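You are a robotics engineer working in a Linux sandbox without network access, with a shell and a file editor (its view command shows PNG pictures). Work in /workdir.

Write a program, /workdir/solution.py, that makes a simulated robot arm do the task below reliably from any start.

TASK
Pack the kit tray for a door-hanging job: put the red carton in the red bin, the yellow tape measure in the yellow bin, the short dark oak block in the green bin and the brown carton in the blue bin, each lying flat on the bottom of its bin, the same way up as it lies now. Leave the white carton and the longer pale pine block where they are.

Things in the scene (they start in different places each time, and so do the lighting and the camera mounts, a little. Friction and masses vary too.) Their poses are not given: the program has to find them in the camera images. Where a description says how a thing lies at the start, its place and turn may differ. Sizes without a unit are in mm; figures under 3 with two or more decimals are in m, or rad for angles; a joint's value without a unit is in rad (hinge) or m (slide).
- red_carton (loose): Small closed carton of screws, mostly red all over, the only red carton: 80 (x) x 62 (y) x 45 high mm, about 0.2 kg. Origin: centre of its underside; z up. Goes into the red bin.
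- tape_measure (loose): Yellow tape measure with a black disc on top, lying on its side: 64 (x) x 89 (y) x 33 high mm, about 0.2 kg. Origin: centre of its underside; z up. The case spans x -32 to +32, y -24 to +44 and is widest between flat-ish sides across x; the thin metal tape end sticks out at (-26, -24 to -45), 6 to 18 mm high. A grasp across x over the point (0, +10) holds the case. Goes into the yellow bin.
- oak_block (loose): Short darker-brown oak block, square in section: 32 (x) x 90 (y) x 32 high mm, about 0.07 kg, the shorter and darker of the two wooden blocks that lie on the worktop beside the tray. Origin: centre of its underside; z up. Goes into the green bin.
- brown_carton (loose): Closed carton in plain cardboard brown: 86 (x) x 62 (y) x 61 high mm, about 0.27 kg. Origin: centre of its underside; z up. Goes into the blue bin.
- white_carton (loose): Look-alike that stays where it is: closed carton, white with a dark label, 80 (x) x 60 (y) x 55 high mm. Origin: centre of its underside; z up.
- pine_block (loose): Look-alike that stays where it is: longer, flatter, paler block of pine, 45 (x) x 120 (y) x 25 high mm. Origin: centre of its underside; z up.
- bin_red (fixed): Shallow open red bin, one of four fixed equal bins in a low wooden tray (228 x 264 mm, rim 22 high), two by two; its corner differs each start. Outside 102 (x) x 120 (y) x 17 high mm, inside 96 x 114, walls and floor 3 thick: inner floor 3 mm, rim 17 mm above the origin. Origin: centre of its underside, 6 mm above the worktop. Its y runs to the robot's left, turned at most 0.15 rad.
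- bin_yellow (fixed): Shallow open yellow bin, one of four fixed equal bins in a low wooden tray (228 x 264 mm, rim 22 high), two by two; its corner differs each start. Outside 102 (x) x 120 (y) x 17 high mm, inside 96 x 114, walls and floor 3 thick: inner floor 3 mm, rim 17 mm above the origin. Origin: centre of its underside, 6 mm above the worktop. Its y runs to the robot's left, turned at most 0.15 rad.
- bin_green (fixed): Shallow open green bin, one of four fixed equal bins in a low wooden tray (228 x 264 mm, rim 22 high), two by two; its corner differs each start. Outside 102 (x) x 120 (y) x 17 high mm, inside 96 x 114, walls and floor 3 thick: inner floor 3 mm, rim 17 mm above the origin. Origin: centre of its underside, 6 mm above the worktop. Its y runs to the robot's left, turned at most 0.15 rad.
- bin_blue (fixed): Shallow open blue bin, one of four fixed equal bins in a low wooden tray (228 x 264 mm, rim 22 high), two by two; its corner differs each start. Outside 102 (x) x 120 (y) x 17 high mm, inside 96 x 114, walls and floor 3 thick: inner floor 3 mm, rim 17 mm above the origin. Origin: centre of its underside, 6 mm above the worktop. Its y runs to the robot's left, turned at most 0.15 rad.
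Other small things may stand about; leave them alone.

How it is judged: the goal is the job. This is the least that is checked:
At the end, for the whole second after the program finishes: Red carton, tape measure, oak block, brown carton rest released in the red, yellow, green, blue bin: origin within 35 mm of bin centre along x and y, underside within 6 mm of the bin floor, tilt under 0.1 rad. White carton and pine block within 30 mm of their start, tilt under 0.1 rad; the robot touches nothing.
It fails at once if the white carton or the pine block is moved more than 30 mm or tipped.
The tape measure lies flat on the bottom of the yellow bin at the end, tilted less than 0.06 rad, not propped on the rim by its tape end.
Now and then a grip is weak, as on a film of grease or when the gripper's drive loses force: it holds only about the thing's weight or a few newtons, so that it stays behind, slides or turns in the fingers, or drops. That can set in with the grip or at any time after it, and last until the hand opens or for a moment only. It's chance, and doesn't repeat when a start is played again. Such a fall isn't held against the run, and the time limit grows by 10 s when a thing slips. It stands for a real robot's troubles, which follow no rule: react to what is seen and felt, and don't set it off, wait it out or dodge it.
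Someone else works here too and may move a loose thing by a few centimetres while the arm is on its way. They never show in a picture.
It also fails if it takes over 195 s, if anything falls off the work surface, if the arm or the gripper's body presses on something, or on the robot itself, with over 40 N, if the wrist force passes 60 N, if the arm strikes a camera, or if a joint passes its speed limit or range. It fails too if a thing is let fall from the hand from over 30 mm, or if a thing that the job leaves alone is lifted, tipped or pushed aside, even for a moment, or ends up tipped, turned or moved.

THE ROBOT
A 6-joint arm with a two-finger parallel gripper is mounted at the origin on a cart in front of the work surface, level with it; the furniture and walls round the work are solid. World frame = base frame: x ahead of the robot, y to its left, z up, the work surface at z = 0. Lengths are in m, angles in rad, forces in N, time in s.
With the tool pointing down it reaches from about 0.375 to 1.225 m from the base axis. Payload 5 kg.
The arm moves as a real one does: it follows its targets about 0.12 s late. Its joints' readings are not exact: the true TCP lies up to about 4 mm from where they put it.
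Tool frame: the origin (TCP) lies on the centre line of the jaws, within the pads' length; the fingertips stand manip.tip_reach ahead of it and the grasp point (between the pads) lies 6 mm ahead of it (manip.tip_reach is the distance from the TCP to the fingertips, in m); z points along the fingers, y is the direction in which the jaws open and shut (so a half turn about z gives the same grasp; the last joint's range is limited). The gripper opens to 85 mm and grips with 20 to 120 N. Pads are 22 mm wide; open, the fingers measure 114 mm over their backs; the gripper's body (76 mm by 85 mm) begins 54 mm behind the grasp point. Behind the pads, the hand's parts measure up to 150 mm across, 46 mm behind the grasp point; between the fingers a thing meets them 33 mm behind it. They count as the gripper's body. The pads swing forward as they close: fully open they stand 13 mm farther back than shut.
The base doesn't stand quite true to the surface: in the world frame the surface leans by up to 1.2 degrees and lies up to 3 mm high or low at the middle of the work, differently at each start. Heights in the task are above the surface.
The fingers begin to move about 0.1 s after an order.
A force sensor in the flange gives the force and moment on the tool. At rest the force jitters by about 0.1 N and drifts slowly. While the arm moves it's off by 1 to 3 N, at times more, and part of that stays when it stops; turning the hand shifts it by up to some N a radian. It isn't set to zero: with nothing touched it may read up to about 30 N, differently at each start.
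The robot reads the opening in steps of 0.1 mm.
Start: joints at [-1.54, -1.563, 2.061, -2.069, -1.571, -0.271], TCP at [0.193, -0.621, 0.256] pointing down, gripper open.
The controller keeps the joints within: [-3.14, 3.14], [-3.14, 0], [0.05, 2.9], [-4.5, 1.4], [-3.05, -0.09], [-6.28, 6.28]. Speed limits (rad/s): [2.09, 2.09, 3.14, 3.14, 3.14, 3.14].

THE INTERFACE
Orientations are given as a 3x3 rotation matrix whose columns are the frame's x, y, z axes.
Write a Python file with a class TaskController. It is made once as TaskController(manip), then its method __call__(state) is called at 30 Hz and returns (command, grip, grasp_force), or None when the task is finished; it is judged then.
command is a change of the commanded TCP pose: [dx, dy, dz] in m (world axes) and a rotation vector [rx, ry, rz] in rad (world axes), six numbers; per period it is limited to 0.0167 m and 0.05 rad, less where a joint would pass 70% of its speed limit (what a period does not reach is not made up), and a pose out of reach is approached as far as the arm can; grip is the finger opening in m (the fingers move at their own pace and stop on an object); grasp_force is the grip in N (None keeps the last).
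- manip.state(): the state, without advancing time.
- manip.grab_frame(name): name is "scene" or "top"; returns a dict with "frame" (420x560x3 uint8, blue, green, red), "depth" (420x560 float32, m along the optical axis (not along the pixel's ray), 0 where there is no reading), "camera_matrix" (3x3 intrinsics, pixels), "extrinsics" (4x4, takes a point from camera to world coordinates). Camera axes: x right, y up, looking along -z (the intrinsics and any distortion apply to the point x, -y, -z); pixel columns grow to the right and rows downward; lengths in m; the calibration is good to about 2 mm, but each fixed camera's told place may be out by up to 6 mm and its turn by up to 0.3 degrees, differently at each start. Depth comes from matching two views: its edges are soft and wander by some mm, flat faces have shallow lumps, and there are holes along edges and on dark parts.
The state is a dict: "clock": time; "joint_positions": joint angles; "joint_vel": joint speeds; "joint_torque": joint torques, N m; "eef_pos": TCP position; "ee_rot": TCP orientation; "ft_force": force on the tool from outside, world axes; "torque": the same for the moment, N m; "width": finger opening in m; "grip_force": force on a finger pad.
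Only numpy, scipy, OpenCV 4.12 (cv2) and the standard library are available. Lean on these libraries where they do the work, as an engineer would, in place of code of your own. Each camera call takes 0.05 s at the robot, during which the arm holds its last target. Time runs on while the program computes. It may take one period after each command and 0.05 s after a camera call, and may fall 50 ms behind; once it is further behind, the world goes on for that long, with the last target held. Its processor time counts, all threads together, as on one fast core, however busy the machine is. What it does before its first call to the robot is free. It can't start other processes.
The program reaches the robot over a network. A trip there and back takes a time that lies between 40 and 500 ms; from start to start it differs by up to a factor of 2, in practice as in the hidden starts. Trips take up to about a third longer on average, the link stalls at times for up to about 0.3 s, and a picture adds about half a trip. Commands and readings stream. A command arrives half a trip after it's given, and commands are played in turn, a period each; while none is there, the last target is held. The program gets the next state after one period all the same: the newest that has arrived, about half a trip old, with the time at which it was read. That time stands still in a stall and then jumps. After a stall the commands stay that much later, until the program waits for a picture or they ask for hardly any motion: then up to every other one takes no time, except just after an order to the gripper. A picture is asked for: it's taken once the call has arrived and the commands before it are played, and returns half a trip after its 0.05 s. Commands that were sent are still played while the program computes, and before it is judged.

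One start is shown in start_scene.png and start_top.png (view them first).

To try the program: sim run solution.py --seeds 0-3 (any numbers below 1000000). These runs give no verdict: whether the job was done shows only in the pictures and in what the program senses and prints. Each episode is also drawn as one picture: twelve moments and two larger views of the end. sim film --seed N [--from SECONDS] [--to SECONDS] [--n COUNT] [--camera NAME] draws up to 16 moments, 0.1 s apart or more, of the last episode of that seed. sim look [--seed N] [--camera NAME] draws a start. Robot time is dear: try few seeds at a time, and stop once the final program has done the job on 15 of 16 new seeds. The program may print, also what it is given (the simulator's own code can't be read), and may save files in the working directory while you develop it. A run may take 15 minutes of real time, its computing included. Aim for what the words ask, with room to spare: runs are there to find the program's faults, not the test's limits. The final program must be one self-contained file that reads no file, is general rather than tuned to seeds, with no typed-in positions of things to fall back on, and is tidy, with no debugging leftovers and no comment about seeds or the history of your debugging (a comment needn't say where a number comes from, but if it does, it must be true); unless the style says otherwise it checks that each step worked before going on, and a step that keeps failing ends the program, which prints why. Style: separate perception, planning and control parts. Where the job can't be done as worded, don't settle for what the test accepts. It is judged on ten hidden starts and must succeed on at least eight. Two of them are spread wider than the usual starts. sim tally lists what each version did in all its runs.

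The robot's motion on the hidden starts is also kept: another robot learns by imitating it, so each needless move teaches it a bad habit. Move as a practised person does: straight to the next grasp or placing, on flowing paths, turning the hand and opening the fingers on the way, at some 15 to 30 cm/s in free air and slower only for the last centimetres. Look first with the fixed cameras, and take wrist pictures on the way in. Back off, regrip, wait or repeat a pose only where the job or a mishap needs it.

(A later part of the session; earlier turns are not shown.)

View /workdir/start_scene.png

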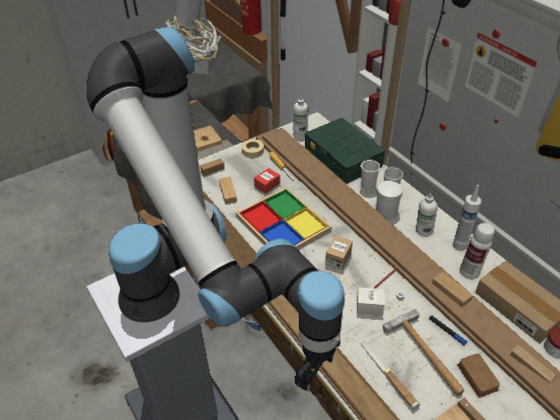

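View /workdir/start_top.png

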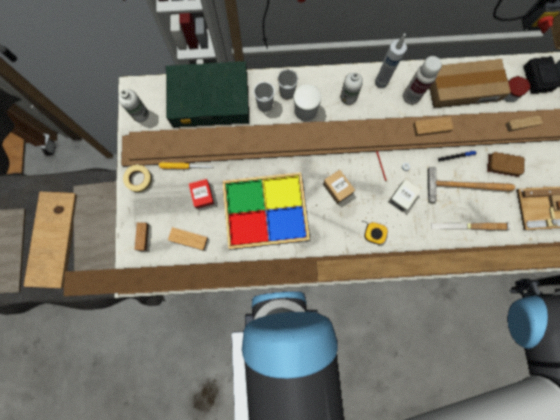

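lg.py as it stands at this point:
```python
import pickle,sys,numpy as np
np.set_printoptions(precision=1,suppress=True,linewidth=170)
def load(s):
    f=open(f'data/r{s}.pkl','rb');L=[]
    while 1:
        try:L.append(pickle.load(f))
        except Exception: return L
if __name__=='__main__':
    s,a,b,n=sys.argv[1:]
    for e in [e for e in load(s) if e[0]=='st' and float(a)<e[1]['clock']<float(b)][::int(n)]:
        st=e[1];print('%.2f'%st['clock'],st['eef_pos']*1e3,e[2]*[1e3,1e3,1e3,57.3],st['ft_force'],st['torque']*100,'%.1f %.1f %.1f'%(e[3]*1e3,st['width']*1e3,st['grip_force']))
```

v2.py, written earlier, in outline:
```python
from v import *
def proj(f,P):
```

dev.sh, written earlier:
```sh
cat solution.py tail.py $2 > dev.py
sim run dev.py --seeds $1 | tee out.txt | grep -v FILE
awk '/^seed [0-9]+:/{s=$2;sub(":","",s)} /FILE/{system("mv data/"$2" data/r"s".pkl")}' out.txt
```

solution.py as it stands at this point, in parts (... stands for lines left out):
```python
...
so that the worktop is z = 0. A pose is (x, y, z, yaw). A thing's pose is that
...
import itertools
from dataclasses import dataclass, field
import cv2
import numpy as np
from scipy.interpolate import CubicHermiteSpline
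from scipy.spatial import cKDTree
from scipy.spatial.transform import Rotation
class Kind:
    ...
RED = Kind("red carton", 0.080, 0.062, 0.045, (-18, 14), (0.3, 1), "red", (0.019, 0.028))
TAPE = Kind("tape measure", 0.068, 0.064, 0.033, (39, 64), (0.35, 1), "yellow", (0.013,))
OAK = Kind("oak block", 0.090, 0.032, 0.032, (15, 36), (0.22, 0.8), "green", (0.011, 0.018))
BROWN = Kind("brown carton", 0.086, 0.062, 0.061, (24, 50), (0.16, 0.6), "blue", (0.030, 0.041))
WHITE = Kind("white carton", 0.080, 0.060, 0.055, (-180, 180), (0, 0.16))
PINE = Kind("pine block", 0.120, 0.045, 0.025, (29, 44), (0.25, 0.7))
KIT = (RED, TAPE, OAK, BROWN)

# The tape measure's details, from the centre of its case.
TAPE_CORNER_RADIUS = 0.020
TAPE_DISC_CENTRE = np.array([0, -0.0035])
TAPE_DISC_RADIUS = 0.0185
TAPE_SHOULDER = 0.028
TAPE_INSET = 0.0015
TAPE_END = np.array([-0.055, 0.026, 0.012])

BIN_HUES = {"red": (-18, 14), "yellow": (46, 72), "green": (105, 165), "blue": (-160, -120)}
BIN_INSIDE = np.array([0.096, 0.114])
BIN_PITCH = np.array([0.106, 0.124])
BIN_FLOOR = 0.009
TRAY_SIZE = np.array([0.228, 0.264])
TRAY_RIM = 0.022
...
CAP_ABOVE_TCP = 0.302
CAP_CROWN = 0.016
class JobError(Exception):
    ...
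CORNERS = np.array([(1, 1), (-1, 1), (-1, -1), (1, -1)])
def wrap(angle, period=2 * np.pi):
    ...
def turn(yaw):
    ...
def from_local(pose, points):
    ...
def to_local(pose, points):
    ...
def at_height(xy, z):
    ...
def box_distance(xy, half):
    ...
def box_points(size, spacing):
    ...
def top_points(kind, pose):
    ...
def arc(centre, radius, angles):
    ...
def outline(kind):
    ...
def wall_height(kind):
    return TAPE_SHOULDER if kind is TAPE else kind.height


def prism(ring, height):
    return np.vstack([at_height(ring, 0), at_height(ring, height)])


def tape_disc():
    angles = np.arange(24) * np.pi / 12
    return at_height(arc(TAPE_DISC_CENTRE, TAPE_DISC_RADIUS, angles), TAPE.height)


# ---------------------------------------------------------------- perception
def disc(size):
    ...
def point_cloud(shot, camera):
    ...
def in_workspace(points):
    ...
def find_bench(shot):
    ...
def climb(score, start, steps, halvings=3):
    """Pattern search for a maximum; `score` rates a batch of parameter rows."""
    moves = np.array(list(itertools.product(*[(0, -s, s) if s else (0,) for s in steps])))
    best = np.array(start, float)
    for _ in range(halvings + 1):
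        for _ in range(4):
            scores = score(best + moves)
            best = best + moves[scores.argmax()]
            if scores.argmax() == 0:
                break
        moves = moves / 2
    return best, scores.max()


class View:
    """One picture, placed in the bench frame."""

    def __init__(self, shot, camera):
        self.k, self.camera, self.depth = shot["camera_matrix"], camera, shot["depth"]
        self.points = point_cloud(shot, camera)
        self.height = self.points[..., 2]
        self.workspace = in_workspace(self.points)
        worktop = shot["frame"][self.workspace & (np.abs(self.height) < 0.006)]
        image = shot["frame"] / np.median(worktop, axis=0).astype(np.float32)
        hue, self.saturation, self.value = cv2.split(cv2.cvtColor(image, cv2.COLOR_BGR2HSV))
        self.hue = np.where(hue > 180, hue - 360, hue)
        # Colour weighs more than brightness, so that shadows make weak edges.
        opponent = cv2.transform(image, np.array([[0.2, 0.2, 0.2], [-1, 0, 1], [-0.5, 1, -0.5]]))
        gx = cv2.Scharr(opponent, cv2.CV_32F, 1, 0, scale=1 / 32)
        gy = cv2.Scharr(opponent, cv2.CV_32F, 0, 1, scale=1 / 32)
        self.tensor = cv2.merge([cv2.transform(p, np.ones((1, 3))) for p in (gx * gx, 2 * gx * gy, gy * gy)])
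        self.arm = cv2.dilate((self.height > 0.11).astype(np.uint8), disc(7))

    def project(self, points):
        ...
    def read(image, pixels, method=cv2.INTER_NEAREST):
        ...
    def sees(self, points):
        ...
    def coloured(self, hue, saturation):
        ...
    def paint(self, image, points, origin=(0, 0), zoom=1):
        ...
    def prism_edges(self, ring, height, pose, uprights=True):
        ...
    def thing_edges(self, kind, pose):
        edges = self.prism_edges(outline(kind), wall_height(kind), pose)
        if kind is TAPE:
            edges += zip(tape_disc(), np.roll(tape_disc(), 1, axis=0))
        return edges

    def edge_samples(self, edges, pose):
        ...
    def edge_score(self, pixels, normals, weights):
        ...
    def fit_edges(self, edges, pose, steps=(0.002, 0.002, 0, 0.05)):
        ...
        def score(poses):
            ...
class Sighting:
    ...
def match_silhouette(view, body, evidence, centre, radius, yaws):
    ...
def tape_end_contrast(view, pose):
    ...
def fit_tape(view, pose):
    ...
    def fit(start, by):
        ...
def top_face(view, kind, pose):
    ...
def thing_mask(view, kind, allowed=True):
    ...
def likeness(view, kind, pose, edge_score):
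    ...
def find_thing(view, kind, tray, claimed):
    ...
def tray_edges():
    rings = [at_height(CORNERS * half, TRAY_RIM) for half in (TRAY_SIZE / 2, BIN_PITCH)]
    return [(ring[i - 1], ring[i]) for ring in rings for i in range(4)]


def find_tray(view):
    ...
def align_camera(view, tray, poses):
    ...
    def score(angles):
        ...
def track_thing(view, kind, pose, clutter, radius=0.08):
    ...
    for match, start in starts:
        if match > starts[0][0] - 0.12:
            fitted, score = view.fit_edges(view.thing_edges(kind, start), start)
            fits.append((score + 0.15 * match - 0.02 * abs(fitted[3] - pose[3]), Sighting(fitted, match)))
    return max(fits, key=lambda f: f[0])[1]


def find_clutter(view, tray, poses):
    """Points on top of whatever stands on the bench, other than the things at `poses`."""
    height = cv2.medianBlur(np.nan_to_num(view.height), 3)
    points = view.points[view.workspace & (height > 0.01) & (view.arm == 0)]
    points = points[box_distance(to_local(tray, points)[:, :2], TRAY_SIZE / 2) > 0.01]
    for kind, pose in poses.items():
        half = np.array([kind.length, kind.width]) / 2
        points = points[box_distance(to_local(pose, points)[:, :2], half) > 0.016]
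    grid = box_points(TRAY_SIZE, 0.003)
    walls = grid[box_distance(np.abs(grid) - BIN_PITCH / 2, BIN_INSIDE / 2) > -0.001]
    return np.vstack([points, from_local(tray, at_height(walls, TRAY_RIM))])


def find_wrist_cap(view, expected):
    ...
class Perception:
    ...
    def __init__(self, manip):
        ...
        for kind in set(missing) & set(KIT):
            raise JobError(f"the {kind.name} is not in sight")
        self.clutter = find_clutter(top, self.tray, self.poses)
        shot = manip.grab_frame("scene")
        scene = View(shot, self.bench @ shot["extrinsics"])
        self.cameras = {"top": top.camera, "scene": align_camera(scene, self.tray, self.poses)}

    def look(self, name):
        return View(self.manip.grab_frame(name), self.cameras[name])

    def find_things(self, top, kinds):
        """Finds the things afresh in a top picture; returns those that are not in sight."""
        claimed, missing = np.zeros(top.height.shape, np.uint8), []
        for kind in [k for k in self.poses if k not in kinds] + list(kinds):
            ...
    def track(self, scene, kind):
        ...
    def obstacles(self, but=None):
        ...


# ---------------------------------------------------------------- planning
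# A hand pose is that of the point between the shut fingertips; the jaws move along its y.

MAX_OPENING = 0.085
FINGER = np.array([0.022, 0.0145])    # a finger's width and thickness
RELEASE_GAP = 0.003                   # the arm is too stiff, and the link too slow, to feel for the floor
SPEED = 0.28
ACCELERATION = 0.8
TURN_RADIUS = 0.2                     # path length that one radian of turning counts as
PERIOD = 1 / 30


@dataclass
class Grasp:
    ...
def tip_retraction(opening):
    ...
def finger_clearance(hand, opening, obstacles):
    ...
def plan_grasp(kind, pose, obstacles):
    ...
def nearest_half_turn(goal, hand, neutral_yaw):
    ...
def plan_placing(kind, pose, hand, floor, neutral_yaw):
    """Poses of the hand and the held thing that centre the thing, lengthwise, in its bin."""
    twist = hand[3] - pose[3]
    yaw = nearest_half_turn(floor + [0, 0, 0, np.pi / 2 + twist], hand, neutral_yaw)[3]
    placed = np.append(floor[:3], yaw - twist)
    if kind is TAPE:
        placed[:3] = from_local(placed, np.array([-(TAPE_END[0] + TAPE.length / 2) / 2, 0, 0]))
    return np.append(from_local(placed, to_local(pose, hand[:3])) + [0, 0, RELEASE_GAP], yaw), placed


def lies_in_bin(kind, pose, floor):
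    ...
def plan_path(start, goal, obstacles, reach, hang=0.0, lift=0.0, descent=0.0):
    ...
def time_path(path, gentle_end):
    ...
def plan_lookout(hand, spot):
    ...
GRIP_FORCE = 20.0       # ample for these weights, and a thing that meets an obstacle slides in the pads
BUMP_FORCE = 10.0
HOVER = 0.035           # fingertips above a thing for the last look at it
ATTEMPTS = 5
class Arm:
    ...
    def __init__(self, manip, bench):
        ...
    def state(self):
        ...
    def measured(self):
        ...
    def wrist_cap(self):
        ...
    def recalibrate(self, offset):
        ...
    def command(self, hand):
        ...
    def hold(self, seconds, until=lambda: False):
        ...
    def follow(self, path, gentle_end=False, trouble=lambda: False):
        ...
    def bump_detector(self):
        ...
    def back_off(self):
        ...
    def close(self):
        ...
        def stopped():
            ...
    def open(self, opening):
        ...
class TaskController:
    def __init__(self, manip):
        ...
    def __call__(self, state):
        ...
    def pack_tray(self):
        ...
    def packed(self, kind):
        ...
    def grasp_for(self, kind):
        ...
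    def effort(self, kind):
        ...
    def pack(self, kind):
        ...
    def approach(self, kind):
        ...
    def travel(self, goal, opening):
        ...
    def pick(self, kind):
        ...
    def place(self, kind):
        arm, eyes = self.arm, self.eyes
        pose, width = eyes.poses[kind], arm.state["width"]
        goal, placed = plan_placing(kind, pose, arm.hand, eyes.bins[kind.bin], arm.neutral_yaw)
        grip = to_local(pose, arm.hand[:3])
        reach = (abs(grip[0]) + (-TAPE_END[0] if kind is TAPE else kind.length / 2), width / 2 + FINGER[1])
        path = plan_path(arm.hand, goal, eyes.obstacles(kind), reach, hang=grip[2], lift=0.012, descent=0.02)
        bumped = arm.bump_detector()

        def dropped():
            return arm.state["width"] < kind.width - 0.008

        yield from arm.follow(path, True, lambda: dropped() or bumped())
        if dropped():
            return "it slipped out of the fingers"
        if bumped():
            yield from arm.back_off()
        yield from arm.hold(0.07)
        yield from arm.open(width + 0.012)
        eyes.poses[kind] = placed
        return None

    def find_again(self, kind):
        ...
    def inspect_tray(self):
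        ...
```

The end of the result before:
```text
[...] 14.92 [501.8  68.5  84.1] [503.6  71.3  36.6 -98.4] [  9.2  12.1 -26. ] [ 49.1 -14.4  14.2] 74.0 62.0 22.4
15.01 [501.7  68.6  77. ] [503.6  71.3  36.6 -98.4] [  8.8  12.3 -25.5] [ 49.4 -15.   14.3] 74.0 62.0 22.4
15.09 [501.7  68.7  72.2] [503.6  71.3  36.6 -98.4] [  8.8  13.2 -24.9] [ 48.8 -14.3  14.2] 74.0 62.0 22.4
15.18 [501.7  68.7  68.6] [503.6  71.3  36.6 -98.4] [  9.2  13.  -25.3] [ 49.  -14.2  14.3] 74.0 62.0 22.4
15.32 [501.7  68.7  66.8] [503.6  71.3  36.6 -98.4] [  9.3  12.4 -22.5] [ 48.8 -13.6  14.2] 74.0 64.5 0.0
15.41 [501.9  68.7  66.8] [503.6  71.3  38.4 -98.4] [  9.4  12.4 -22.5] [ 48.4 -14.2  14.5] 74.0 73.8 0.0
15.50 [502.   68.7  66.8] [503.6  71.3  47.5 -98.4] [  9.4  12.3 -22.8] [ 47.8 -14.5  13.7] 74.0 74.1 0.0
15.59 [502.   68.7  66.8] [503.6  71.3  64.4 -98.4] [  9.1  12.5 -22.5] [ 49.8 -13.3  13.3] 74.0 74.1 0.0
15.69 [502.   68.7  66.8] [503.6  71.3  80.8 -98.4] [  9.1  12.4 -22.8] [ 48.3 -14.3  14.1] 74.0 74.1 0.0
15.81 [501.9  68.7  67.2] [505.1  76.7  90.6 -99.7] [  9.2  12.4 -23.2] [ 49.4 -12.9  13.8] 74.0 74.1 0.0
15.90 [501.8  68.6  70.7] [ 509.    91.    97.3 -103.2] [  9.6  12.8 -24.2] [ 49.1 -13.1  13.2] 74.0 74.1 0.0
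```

```bash
cd /workdir; python3 - <<'E'
s=open('solution.py').read()
s=s.replace('''def find_clutter(''','''def find_in_hand(view, kind, pose, pivot):
    """How a held thing sits, given its `pose` had it not slipped and the height of the pads on it.

    Returns how far it has slid along the pads, how far its lowest point has sunk, and its pitch.
    """
    points, normals, weights = view.edge_samples(view.thing_edges(kind, pose), pose)
    body = prism(outline(kind), wall_height(kind))
    inner = body.mean(axis=0) + 0.75 * (points - body.mean(axis=0))
    colour = cv2.GaussianBlur(thing_mask(view, kind).astype(np.float32), (0, 0), 0.8)

    def slipped(local, slips):
        turns = Rotation.from_rotvec(np.outer(-slips[:, 3], [0, 1, 0])).as_matrix()
        return (local - [0, 0, pivot]) @ turns + [0, 0, pivot] + slips[:, None, :3]

    def score(slips):
        edges = view.edge_score(view.project(from_local(pose, slipped(points, slips))), normals, weights)
        fill = view.read(colour, view.project(from_local(pose, slipped(inner[::2], slips))), cv2.INTER_LINEAR)
        return edges + 0.2 * fill.mean(axis=1) - 0.01 * ((slips / [0.005, 0.003, 0.03, 0.5]) ** 2).sum(axis=1)

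    grid = np.array(list(itertools.product(np.linspace(-0.009, 0.009, 7), [0],
                                           np.arange(-0.03, 0.007, 0.003), np.linspace(-0.6, 0.6, 11))))
    slip, _ = climb(score, grid[score(grid).argmax()], (0.0015, 0.001, 0.0015, 0.05), halvings=2)
    print("SLIP", kind.name, slip * [1e3, 1e3, 1e3, 57], round(_, 2))
    body = slipped(body, slip[None])[0]
    return body[:, 0].mean(), -body[:, 2].min(), slip[3]


def find_clutter(''')
s=s.replace("RELEASE_GAP = 0.003 ","RELEASE_GAP = 0.004 ").replace("SPEED = 0.28","SLOPE_DOUBT = 0.006                   # height error per metre between picking and placing\nSPEED = 0.28")
s=s.replace("    return np.append(from_local(placed, to_local(pose, hand[:3])) + [0, 0, RELEASE_GAP], yaw), placed","    gap = RELEASE_GAP + SLOPE_DOUBT * np.linalg.norm(placed[:2] - pose[:2])\n    return np.append(from_local(placed, to_local(pose, hand[:3])) + [0, 0, gap], yaw), placed")
a=s.index("        path = plan_path(arm.hand, goal, eyes.obstacles(kind), reach, hang");b=s.index("        if dropped():")
s=s[:a]+'''        above = goal + [0, 0, 0.028, 0]

        def dropped():
            return arm.state["width"] < kind.width - 0.008

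        path = plan_path(arm.hand, above, eyes.obstacles(kind), reach, hang=grip[2], lift=0.012)
        if not (yield from arm.follow(path, trouble=dropped)):
            return "it slipped out of the fingers"
        yield from arm.hold(0.15)
        scene = eyes.look("scene")
        held = placed + np.append(arm.measured() - from_local(placed, grip), 0)
        slide, sag, pitch = find_in_hand(scene, kind, held, (grip[2] + tip_retraction(width) + kind.height) / 2)
        goal[2] += max(sag - 0.002, 0)
        bumped = arm.bump_detector()
        yield from arm.follow(np.linspace(arm.hand, goal, 30), True, lambda: dropped() or bumped())
'''+s[b:]
open('solution.py','w').write(s)
E
sh dev.sh 1-6
```

```text
seed 1: ran (39.59 s, 0.93 s of it while the program computed)
  peaks (forces smoothed over 0.04 s; joint_speed as a share of its limit): {'wrist_N': 6.26, 'joint_speed': 0.26}
  printed:
    4.8 cap [-4.5  7.2 -3.3]
    4.9 track tape measure 0.88 [0.5 0.3 0.  0.7]
    6.4 grip tape measure 62.4 20.9
    SLIP tape measure [-0.4  0.   1.5  1.4] 0.76
    12.5 track oak block 0.68 [ 1.2 -1.8  0.  -0.7]
    14.1 grip oak block 31.6 20.3
    SLIP oak block [-1.1 -0.5  0.7  0.7] 0.67
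    20.3 track red carton 0.82 [0.5 3.4 0.  1.4]
    21.9 grip red carton 61.5 22.4
    SLIP red carton [0.  0.  1.5 3.6] 0.76
    29.0 track brown carton 0.64 [ 0.4  3.9  0.  -1.1]
    30.6 grip brown carton 61.9 22.6
    SLIP brown carton [ 2.2  0.8 -1.1  0.7] 0.8
    38.1 packed red carton True [-3.3 -1.3  0.7] 90
    38.1 packed tape measure True [  1.7 -14.8  -3.4] -90
    38.1 packed oak block True [-1.3 -0.2 -1.2] 91
    38.1 packed brown carton True [-2.7  3.  -2.4] 89
    The tray is packed.
seed 2: ran (38.72 s, 0.88 s of it while the program computed)
  peaks (forces smoothed over 0.04 s; joint_speed as a share of its limit): {'wrist_N': 7.13, 'joint_speed': 0.45}; upsets: ['red_carton was moved 19 mm at 12.3 s']
  printed:
    5.1 cap [3.2 1.8 0.7]
    5.1 track tape measure 0.88 [0.2 1.8 0.  3.9]
    6.7 grip tape measure 62.7 20.3
    SLIP tape measure [1.1 1.  1.1 0.7] 0.68
    12.9 track brown carton 0.77 [ 0.  -0.7  0.  -1.1]
    14.6 grip brown carton 61.9 22.7
    SLIP brown carton [ 0.8  0.5  1.5 19.1] 0.72
    20.3 track red carton 0.82 [16.5 -9.1  0.   0.7]
    22.0 grip red carton 61.8 20.4
    SLIP red carton [ 1.5  0.2  5.6 19.1] 0.62
    29.0 track oak block 0.66 [0.2 0.5 0.  0.7]
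    30.6 grip oak block 31.6 20.3
    SLIP oak block [ 0.8 -0.2 -1.1  4.3] 0.58
    37.2 packed red carton True [0.7 6.6 0.4] 89
    37.2 packed tape measure True [ -2.5 -12.9  -3.1] -83
    37.2 packed oak block True [ 0.2  1.2 -0.6] 90
    37.2 packed brown carton True [-5.1  2.  -1.9] 91
    The tray is packed.
seed 3: ran (41.29 s, 0.72 s of it while the program computed)
  peaks (forces smoothed over 0.04 s; joint_speed as a share of its limit): {'wrist_N': 6.31, 'joint_speed': 0.28}; upsets: ['red_carton was moved 25 mm at 3.2 s']
  printed:
    5.4 cap [-0.6 -1.9  2.2]
    5.4 track tape measure 0.90 [ 0.   0.1  0.  -2.5]
    7.1 grip tape measure 62.4 20.8
    SLIP tape measure [ 0.4  0.  -1.5  4.7] 0.56
    13.4 track oak block 0.54 [ 0.7 -0.7  0.  -0.4]
    15.1 grip oak block 31.6 20.5
    SLIP oak block [0.4 0.2 1.9 3.6] 0.48
    21.7 track brown carton 0.65 [-2.7 -0.7  0.   1.4]
    21.7 tight 0.00919222611413479 0.079
    23.3 grip brown carton 62.0 22.1
    SLIP brown carton [-0.8 -0.5 -0.  -2.1] 0.65
    30.0 track red carton 0.68 [-14.6  21.4   0.    0. ]
    31.8 grip red carton 61.6 21.9
    SLIP red carton [ -1.5  -1.   -2.3 -17.7] 0.62
    39.8 packed red carton True [-6.3 -0.9 -1. ] 90
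    39.8 packed tape measure True [  3.4 -11.3  -0.5] -90
    39.8 packed oak block True [-0.6 -1.4  0.8] 91
    39.8 packed brown carton True [-3.5 -0.5  0.1] 89
    The tray is packed.
seed 4: ran (41.73 s, 1.27 s of it while the program computed)
  peaks (forces smoothed over 0.04 s; joint_speed as a share of its limit): {'wrist_N': 7.08, 'joint_speed': 0.31}
  printed:
    5.5 cap [-6.7  3.2 -4.5]
    5.6 track brown carton 0.61 [ 0.9 -1.5  0.  -0.7]
    5.6 tight 0.007919745807103057 0.076
    7.2 grip brown carton 62.0 20.4
    SLIP brown carton [-0.8 -0.8 -2.3 -1.4] 0.61
    13.6 track red carton 0.79 [ 1.2 -1.8  0.   0. ]
    15.2 grip red carton 61.6 22.1
    SLIP red carton [ 0.  -0.8 -1.1 -1.4] 0.64
    22.4 track oak block 0.69 [-0.3  3.5  0.  -0.4]
    24.0 grip oak block 31.6 20.4
    SLIP oak block [0.8 0.5 0.4 0. ] 0.49
    31.1 track tape measure 0.79 [-0.8  4.8  0.  -2.9]
    32.7 grip tape measure 62.2 20.9
    SLIP tape measure [-0.4 -0.8  4.9 -0.7] 0.59
    40.2 packed red carton True [-3.2 -1.9 -1.6] 89
    40.2 packed tape measure True [ 4.3 -9.9 -1.8] -89
    40.2 packed oak block True [-1.1 -0.1 -1.1] 91
    40.2 packed brown carton True [-3.7 -2.9 -1.9] 89
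    The tray is packed.
seed 5: ran (39.08 s, 0.65 s of it while the program computed)
  peaks (forces smoothed over 0.04 s; joint_speed as a share of its limit): {'wrist_N': 6.38, 'joint_speed': 0.27}
  printed:
    4.4 cap [-1.  -0.9 -8.3]
    4.4 track oak block 0.65 [ 0.5 -0.   0.  -1.1]
    4.4 tight 0.011542283673131612 0.0592
    6.0 grip oak block 31.8 20.7
    SLIP oak block [-0.8 -1.2 -2.3  7.6] 0.61
    12.3 track tape measure 0.83 [0.  0.2 0.  2.1]
    13.8 grip tape measure 62.6 20.8
    SLIP tape measure [ 0.4  0.2  3.4 -0.7] 0.74
    20.5 track brown carton 0.77 [ 1.2  1.7  0.  -0.7]
    22.1 grip brown carton 62.0 22.4
    SLIP brown carton [0.8 0.2 1.1 1.4] 0.76
    28.8 track red carton 0.80 [ 0.2  0.7  0.  -1.1]
    30.3 grip red carton 61.5 22.4
    SLIP red carton [ 1.1  0.5  3.7 -2.1] 0.77
    37.6 packed red carton True [-2.7  3.  -0.7] 89
    37.6 packed tape measure True [  2.3 -13.6  -0.9] -89
    37.6 packed oak block True [-3.8  0.8 -0.2] 91
    37.6 packed brown carton True [-1.2  1.2 -1.6] 90
    The tray is packed.
seed 6: ran (38.67 s, 0.57 s of it while the program computed)
  peaks (forces smoothed over 0.04 s; joint_speed as a share of its limit): {'wrist_N': 6.75, 'joint_speed': 0.44}
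  printed:
    4.4 cap [ 1.2 -1.5  0.5]
    4.4 track oak block 0.52 [ 0.5  1.1  0.  -2.1]
    5.9 grip oak block 31.6 21.0
    SLIP oak block [ 0.7  0.  -3.   2.1] 0.6
    12.7 track red carton 0.71 [-1.7 -0.8  0.   1.8]
    12.7 tight 0.010736613637799614 0.082
    14.2 grip red carton 61.6 22.0
    SLIP red carton [ 1.9  0.   1.1 -1.4] 0.74
    20.1 track tape measure 0.84 [0.3 1.3 0.  0.7]
    21.8 grip tape measure 62.4 20.8
    SLIP tape measure [ 0.4  0.  -0.4 -3.6] 0.69
    28.5 track brown carton 0.80 [ 0.5  0.   0.  -0. ]
    30.1 grip brown carton 62.0 23.0
    SLIP brown carton [ 3.4  1.   4.1 -0.7] 0.73
    37.2 packed red carton True [-3.3  5.4 -1.1] 91
    37.2 packed tape measure True [  0.7 -11.3  -0.3] -91
    37.2 packed oak block True [-4.4  0.5 -1.4] 88
    37.2 packed brown carton True [-4.4  3.7  0.2] 91
    The tray is packed.
seed 1 drawn, picture: /workdir/pics/film_32_1.png
seed 2 drawn, picture: /workdir/pics/film_32_2.png
seed 3 drawn, picture: /workdir/pics/film_32_3.png
seed 4 drawn, picture: /workdir/pics/film_32_4.png
seed 5 drawn, picture: /workdir/pics/film_32_5.png
seed 6 drawn, picture: /workdir/pics/film_32_6.png
6 run
```

```bash
cd /workdir; python3 lg.py 2 12.2 12.9 4; python3 lg.py 3 3.15 3.25 2; cat > t3.py <<'E'
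from lg import *
from solution import *
from v2 import proj
r=[]
for s in 2,3,6:
    L=load(s);pics=[e for e in L if e[0]=='pic']
    class M:
        it=iter(pics)
        def grab_frame(s,n): return next(s.it)[2]
    P=Perception(M());print(P.poses[RED]*1e3)
    row=[]
    for e in pics:
        if e[1]=='scene' and e[3]['grip_force']>5:
            row.append(cv2.resize(cv2.getRectSubPix(e[2]['frame'],(70,70),tuple(np.round(proj(e[2],e[3]['eef_pos']-[0,0,.02])))),None,fx=6,fy=6,interpolation=cv2.INTER_CUBIC))
    r.append(np.hstack(row))
cv2.imwrite('a.png',np.vstack(r))
E
python3 t3.py
```

View /workdir/a.png

```text
12.22 [602.  165.4 131.2] [594.2 260.3  95.6 -88.9] [  0.7  -6.3 -19. ] [ -4.4 -29.    8.9] 85.0 85.0 0.0
3.17 [ 315.9 -431.3  193.2] [ 403.3 -292.6  120.2 -108.5] [ 6.2 -0.1 -0. ] [-2.  -5.6  5.2] 85.0 85.0 0.0
3.23 [ 323.8 -418.8  188.7] [ 411.8 -278.3  113.9 -110. ] [ 6.4 -1.7  0.4] [-1.4 -6.1  5.5] 85.0 85.0 0.0
[485.7 300.8   0.  342.7]
[ 545.1 -322.3    0.   240.1]
[482.  190.2   0.   90.1]
```

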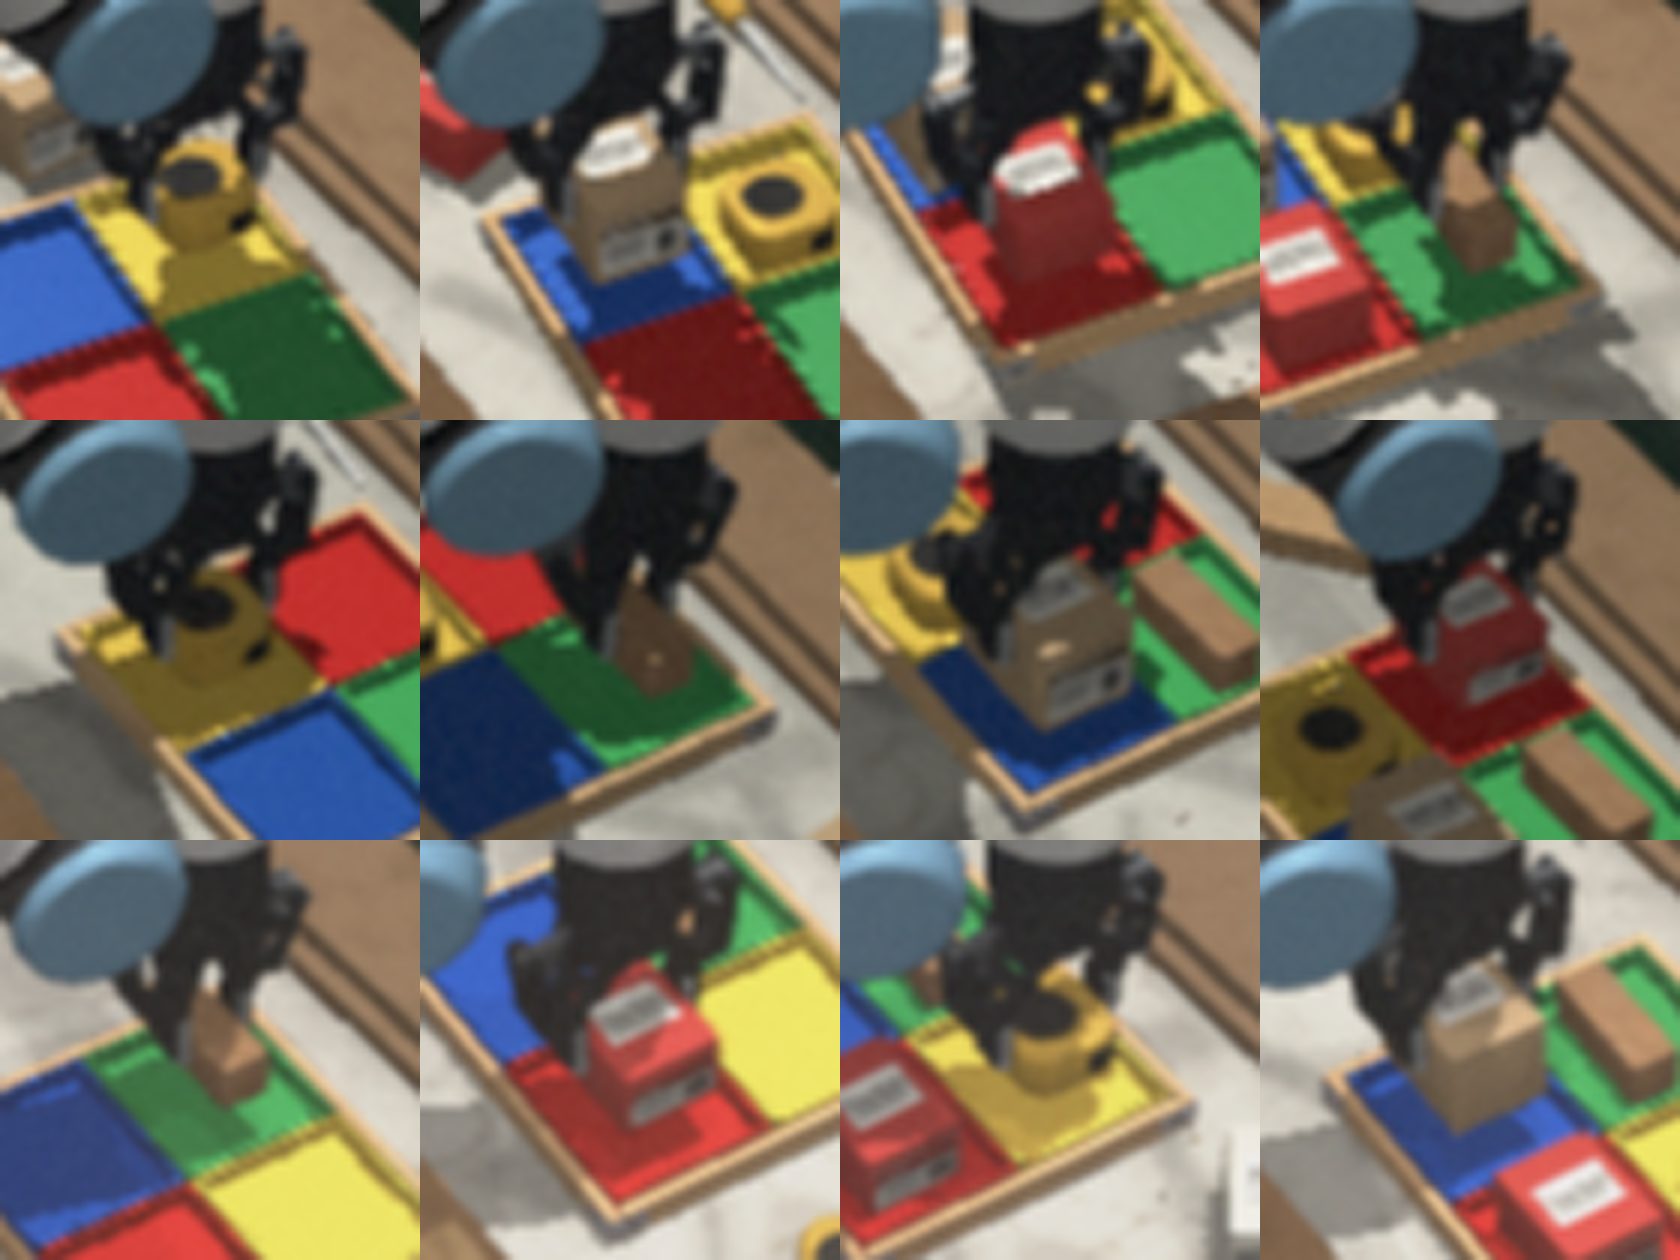

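```bash
cd /workdir; python3 - <<'E'
s=open('solution.py').read()
s=s.replace('''    def __init__(self, shot, camera):''','''    def __init__(self, shot, camera, shaded=False):''')
s=s.replace('''        gx = cv2.Scharr(opponent''','''        if shaded:
            brightness = opponent[..., :1] + 0.04
            opponent = np.dstack([0.12 * np.log(brightness), 0.45 * opponent[..., 1:] / brightness])
        gx = cv2.Scharr(opponent''')
s=s.replace('''    """One picture, placed in the bench frame."""''','''    """One picture, placed in the bench frame; `shaded` suits things in the hand's own shadow."""''')
s=s.replace('''    def look(self, name):
        return View(self.manip.grab_frame(name), self.cameras[name])''','''    def look(self, name, shaded=False):
        return View(self.manip.grab_frame(name), self.cameras[name], shaded)''')
s=s.replace('''    points, normals, weights = view.edge_samples(view.thing_edges(kind, pose), pose)
    body''','''    edges = view.thing_edges(kind, pose)
    if kind in (RED, BROWN):
        edges += ring_edges(at_height(CORNERS * LABEL_SHARE * [kind.length, kind.width] / 2, kind.height))
    points, normals, weights = view.edge_samples(edges, pose)
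    body''')
s=s.replace("edges += zip(tape_disc(), np.roll(tape_disc(), 1, axis=0))","edges += ring_edges(tape_disc())")
s=s.replace('''    rings = [at_height(CORNERS * half, TRAY_RIM) for half in (TRAY_SIZE / 2, BIN_PITCH)]
    return [(ring[i - 1], ring[i]) for ring in rings for i in range(4)]''','''    outer, inner = (at_height(CORNERS * half, TRAY_RIM) for half in (TRAY_SIZE / 2, BIN_PITCH))
    return ring_edges(outer) + ring_edges(inner)''')
s=s.replace("def tape_disc():","def ring_edges(ring):\n    return list(zip(ring, np.roll(ring, 1, axis=0)))\n\n\ndef tape_disc():")
s=s.replace("\n# The tape measure's details","\nLABEL_SHARE = np.array([0.41, 0.74])    # of a carton's top\n\n# The tape measure's details")
open('solution.py','w').write(s)
E
cat > t4.py <<'E'
from lg import *
from solution import *
import solution as S
order={1:(TAPE,OAK,RED,BROWN),2:(TAPE,BROWN,RED,OAK),3:(TAPE,OAK,BROWN,RED),4:(BROWN,RED,OAK,TAPE),5:(OAK,TAPE,BROWN,RED),6:(OAK,RED,TAPE,BROWN)}
S.print=lambda*a:0
lab={RED:[],BROWN:[]}
for s in order:
    L=load(s);pics=[e for e in L if e[0]=='pic']
    class M:
        it=iter(pics);tip_reach=.025;st=pics[0][3]
        def grab_frame(s,n): return next(s.it)[2]
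        def state(s): return s.st
    m=M();P=Perception(m);A=Arm(m,P.bench);m.st=pics[3][3];A.recalibrate(find_wrist_cap(View(pics[3][2],P.cameras['top']),A.wrist_cap()))
    v=View(pics[0][2],P.cameras['top'])
    for k in lab: lab[k].append(max(((v.fit_edges(ring_edges(at_height(CORNERS*[a,b]/2e3,k.height)),P.poses[k])[1],a,b) for a in range(30,42,2) for b in range(40,54,2)))[1:])
    for k,e in zip(order[s],[e for e in pics if e[1]=='scene' and e[3]['grip_force']>5]):
        m.st=e[3];v=View(e[2],P.cameras['scene'],True);R=m.st['ee_rot'];yaw=np.arctan2(R[1,0],R[0,0])
        if k is TAPE: yaw=-np.pi/2+wrap(yaw+np.pi/2,np.pi)
        p=np.append(A.measured()-[0,0,k.tip_heights[0]-tip_retraction(k.width)],yaw)
        print(s,k.name[:3],*[np.array(find_in_hand(v,k,p+[0,0,d],(k.tip_heights[0]+k.height)/2))*[1e3,1e3,57]-[0,d*1e3,0] for d in(0,.008,.018)])
print([np.mean(lab[k],0) for k in lab])
E
python3 t4.py
```

```text
Traceback (most recent call last):
  File "/workdir/t4.py", line 20, in <module>
    print(s,k.name[:3],*[np.array(find_in_hand(v,k,p+[0,0,d],(k.tip_heights[0]+k.height)/2))*[1e3,1e3,57]-[0,d*1e3,0] for d in(0,.008,.018)])
                                                   ~^~~~~~~~
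ValueError: operands could not be broadcast together with shapes (4,) (3,)
```

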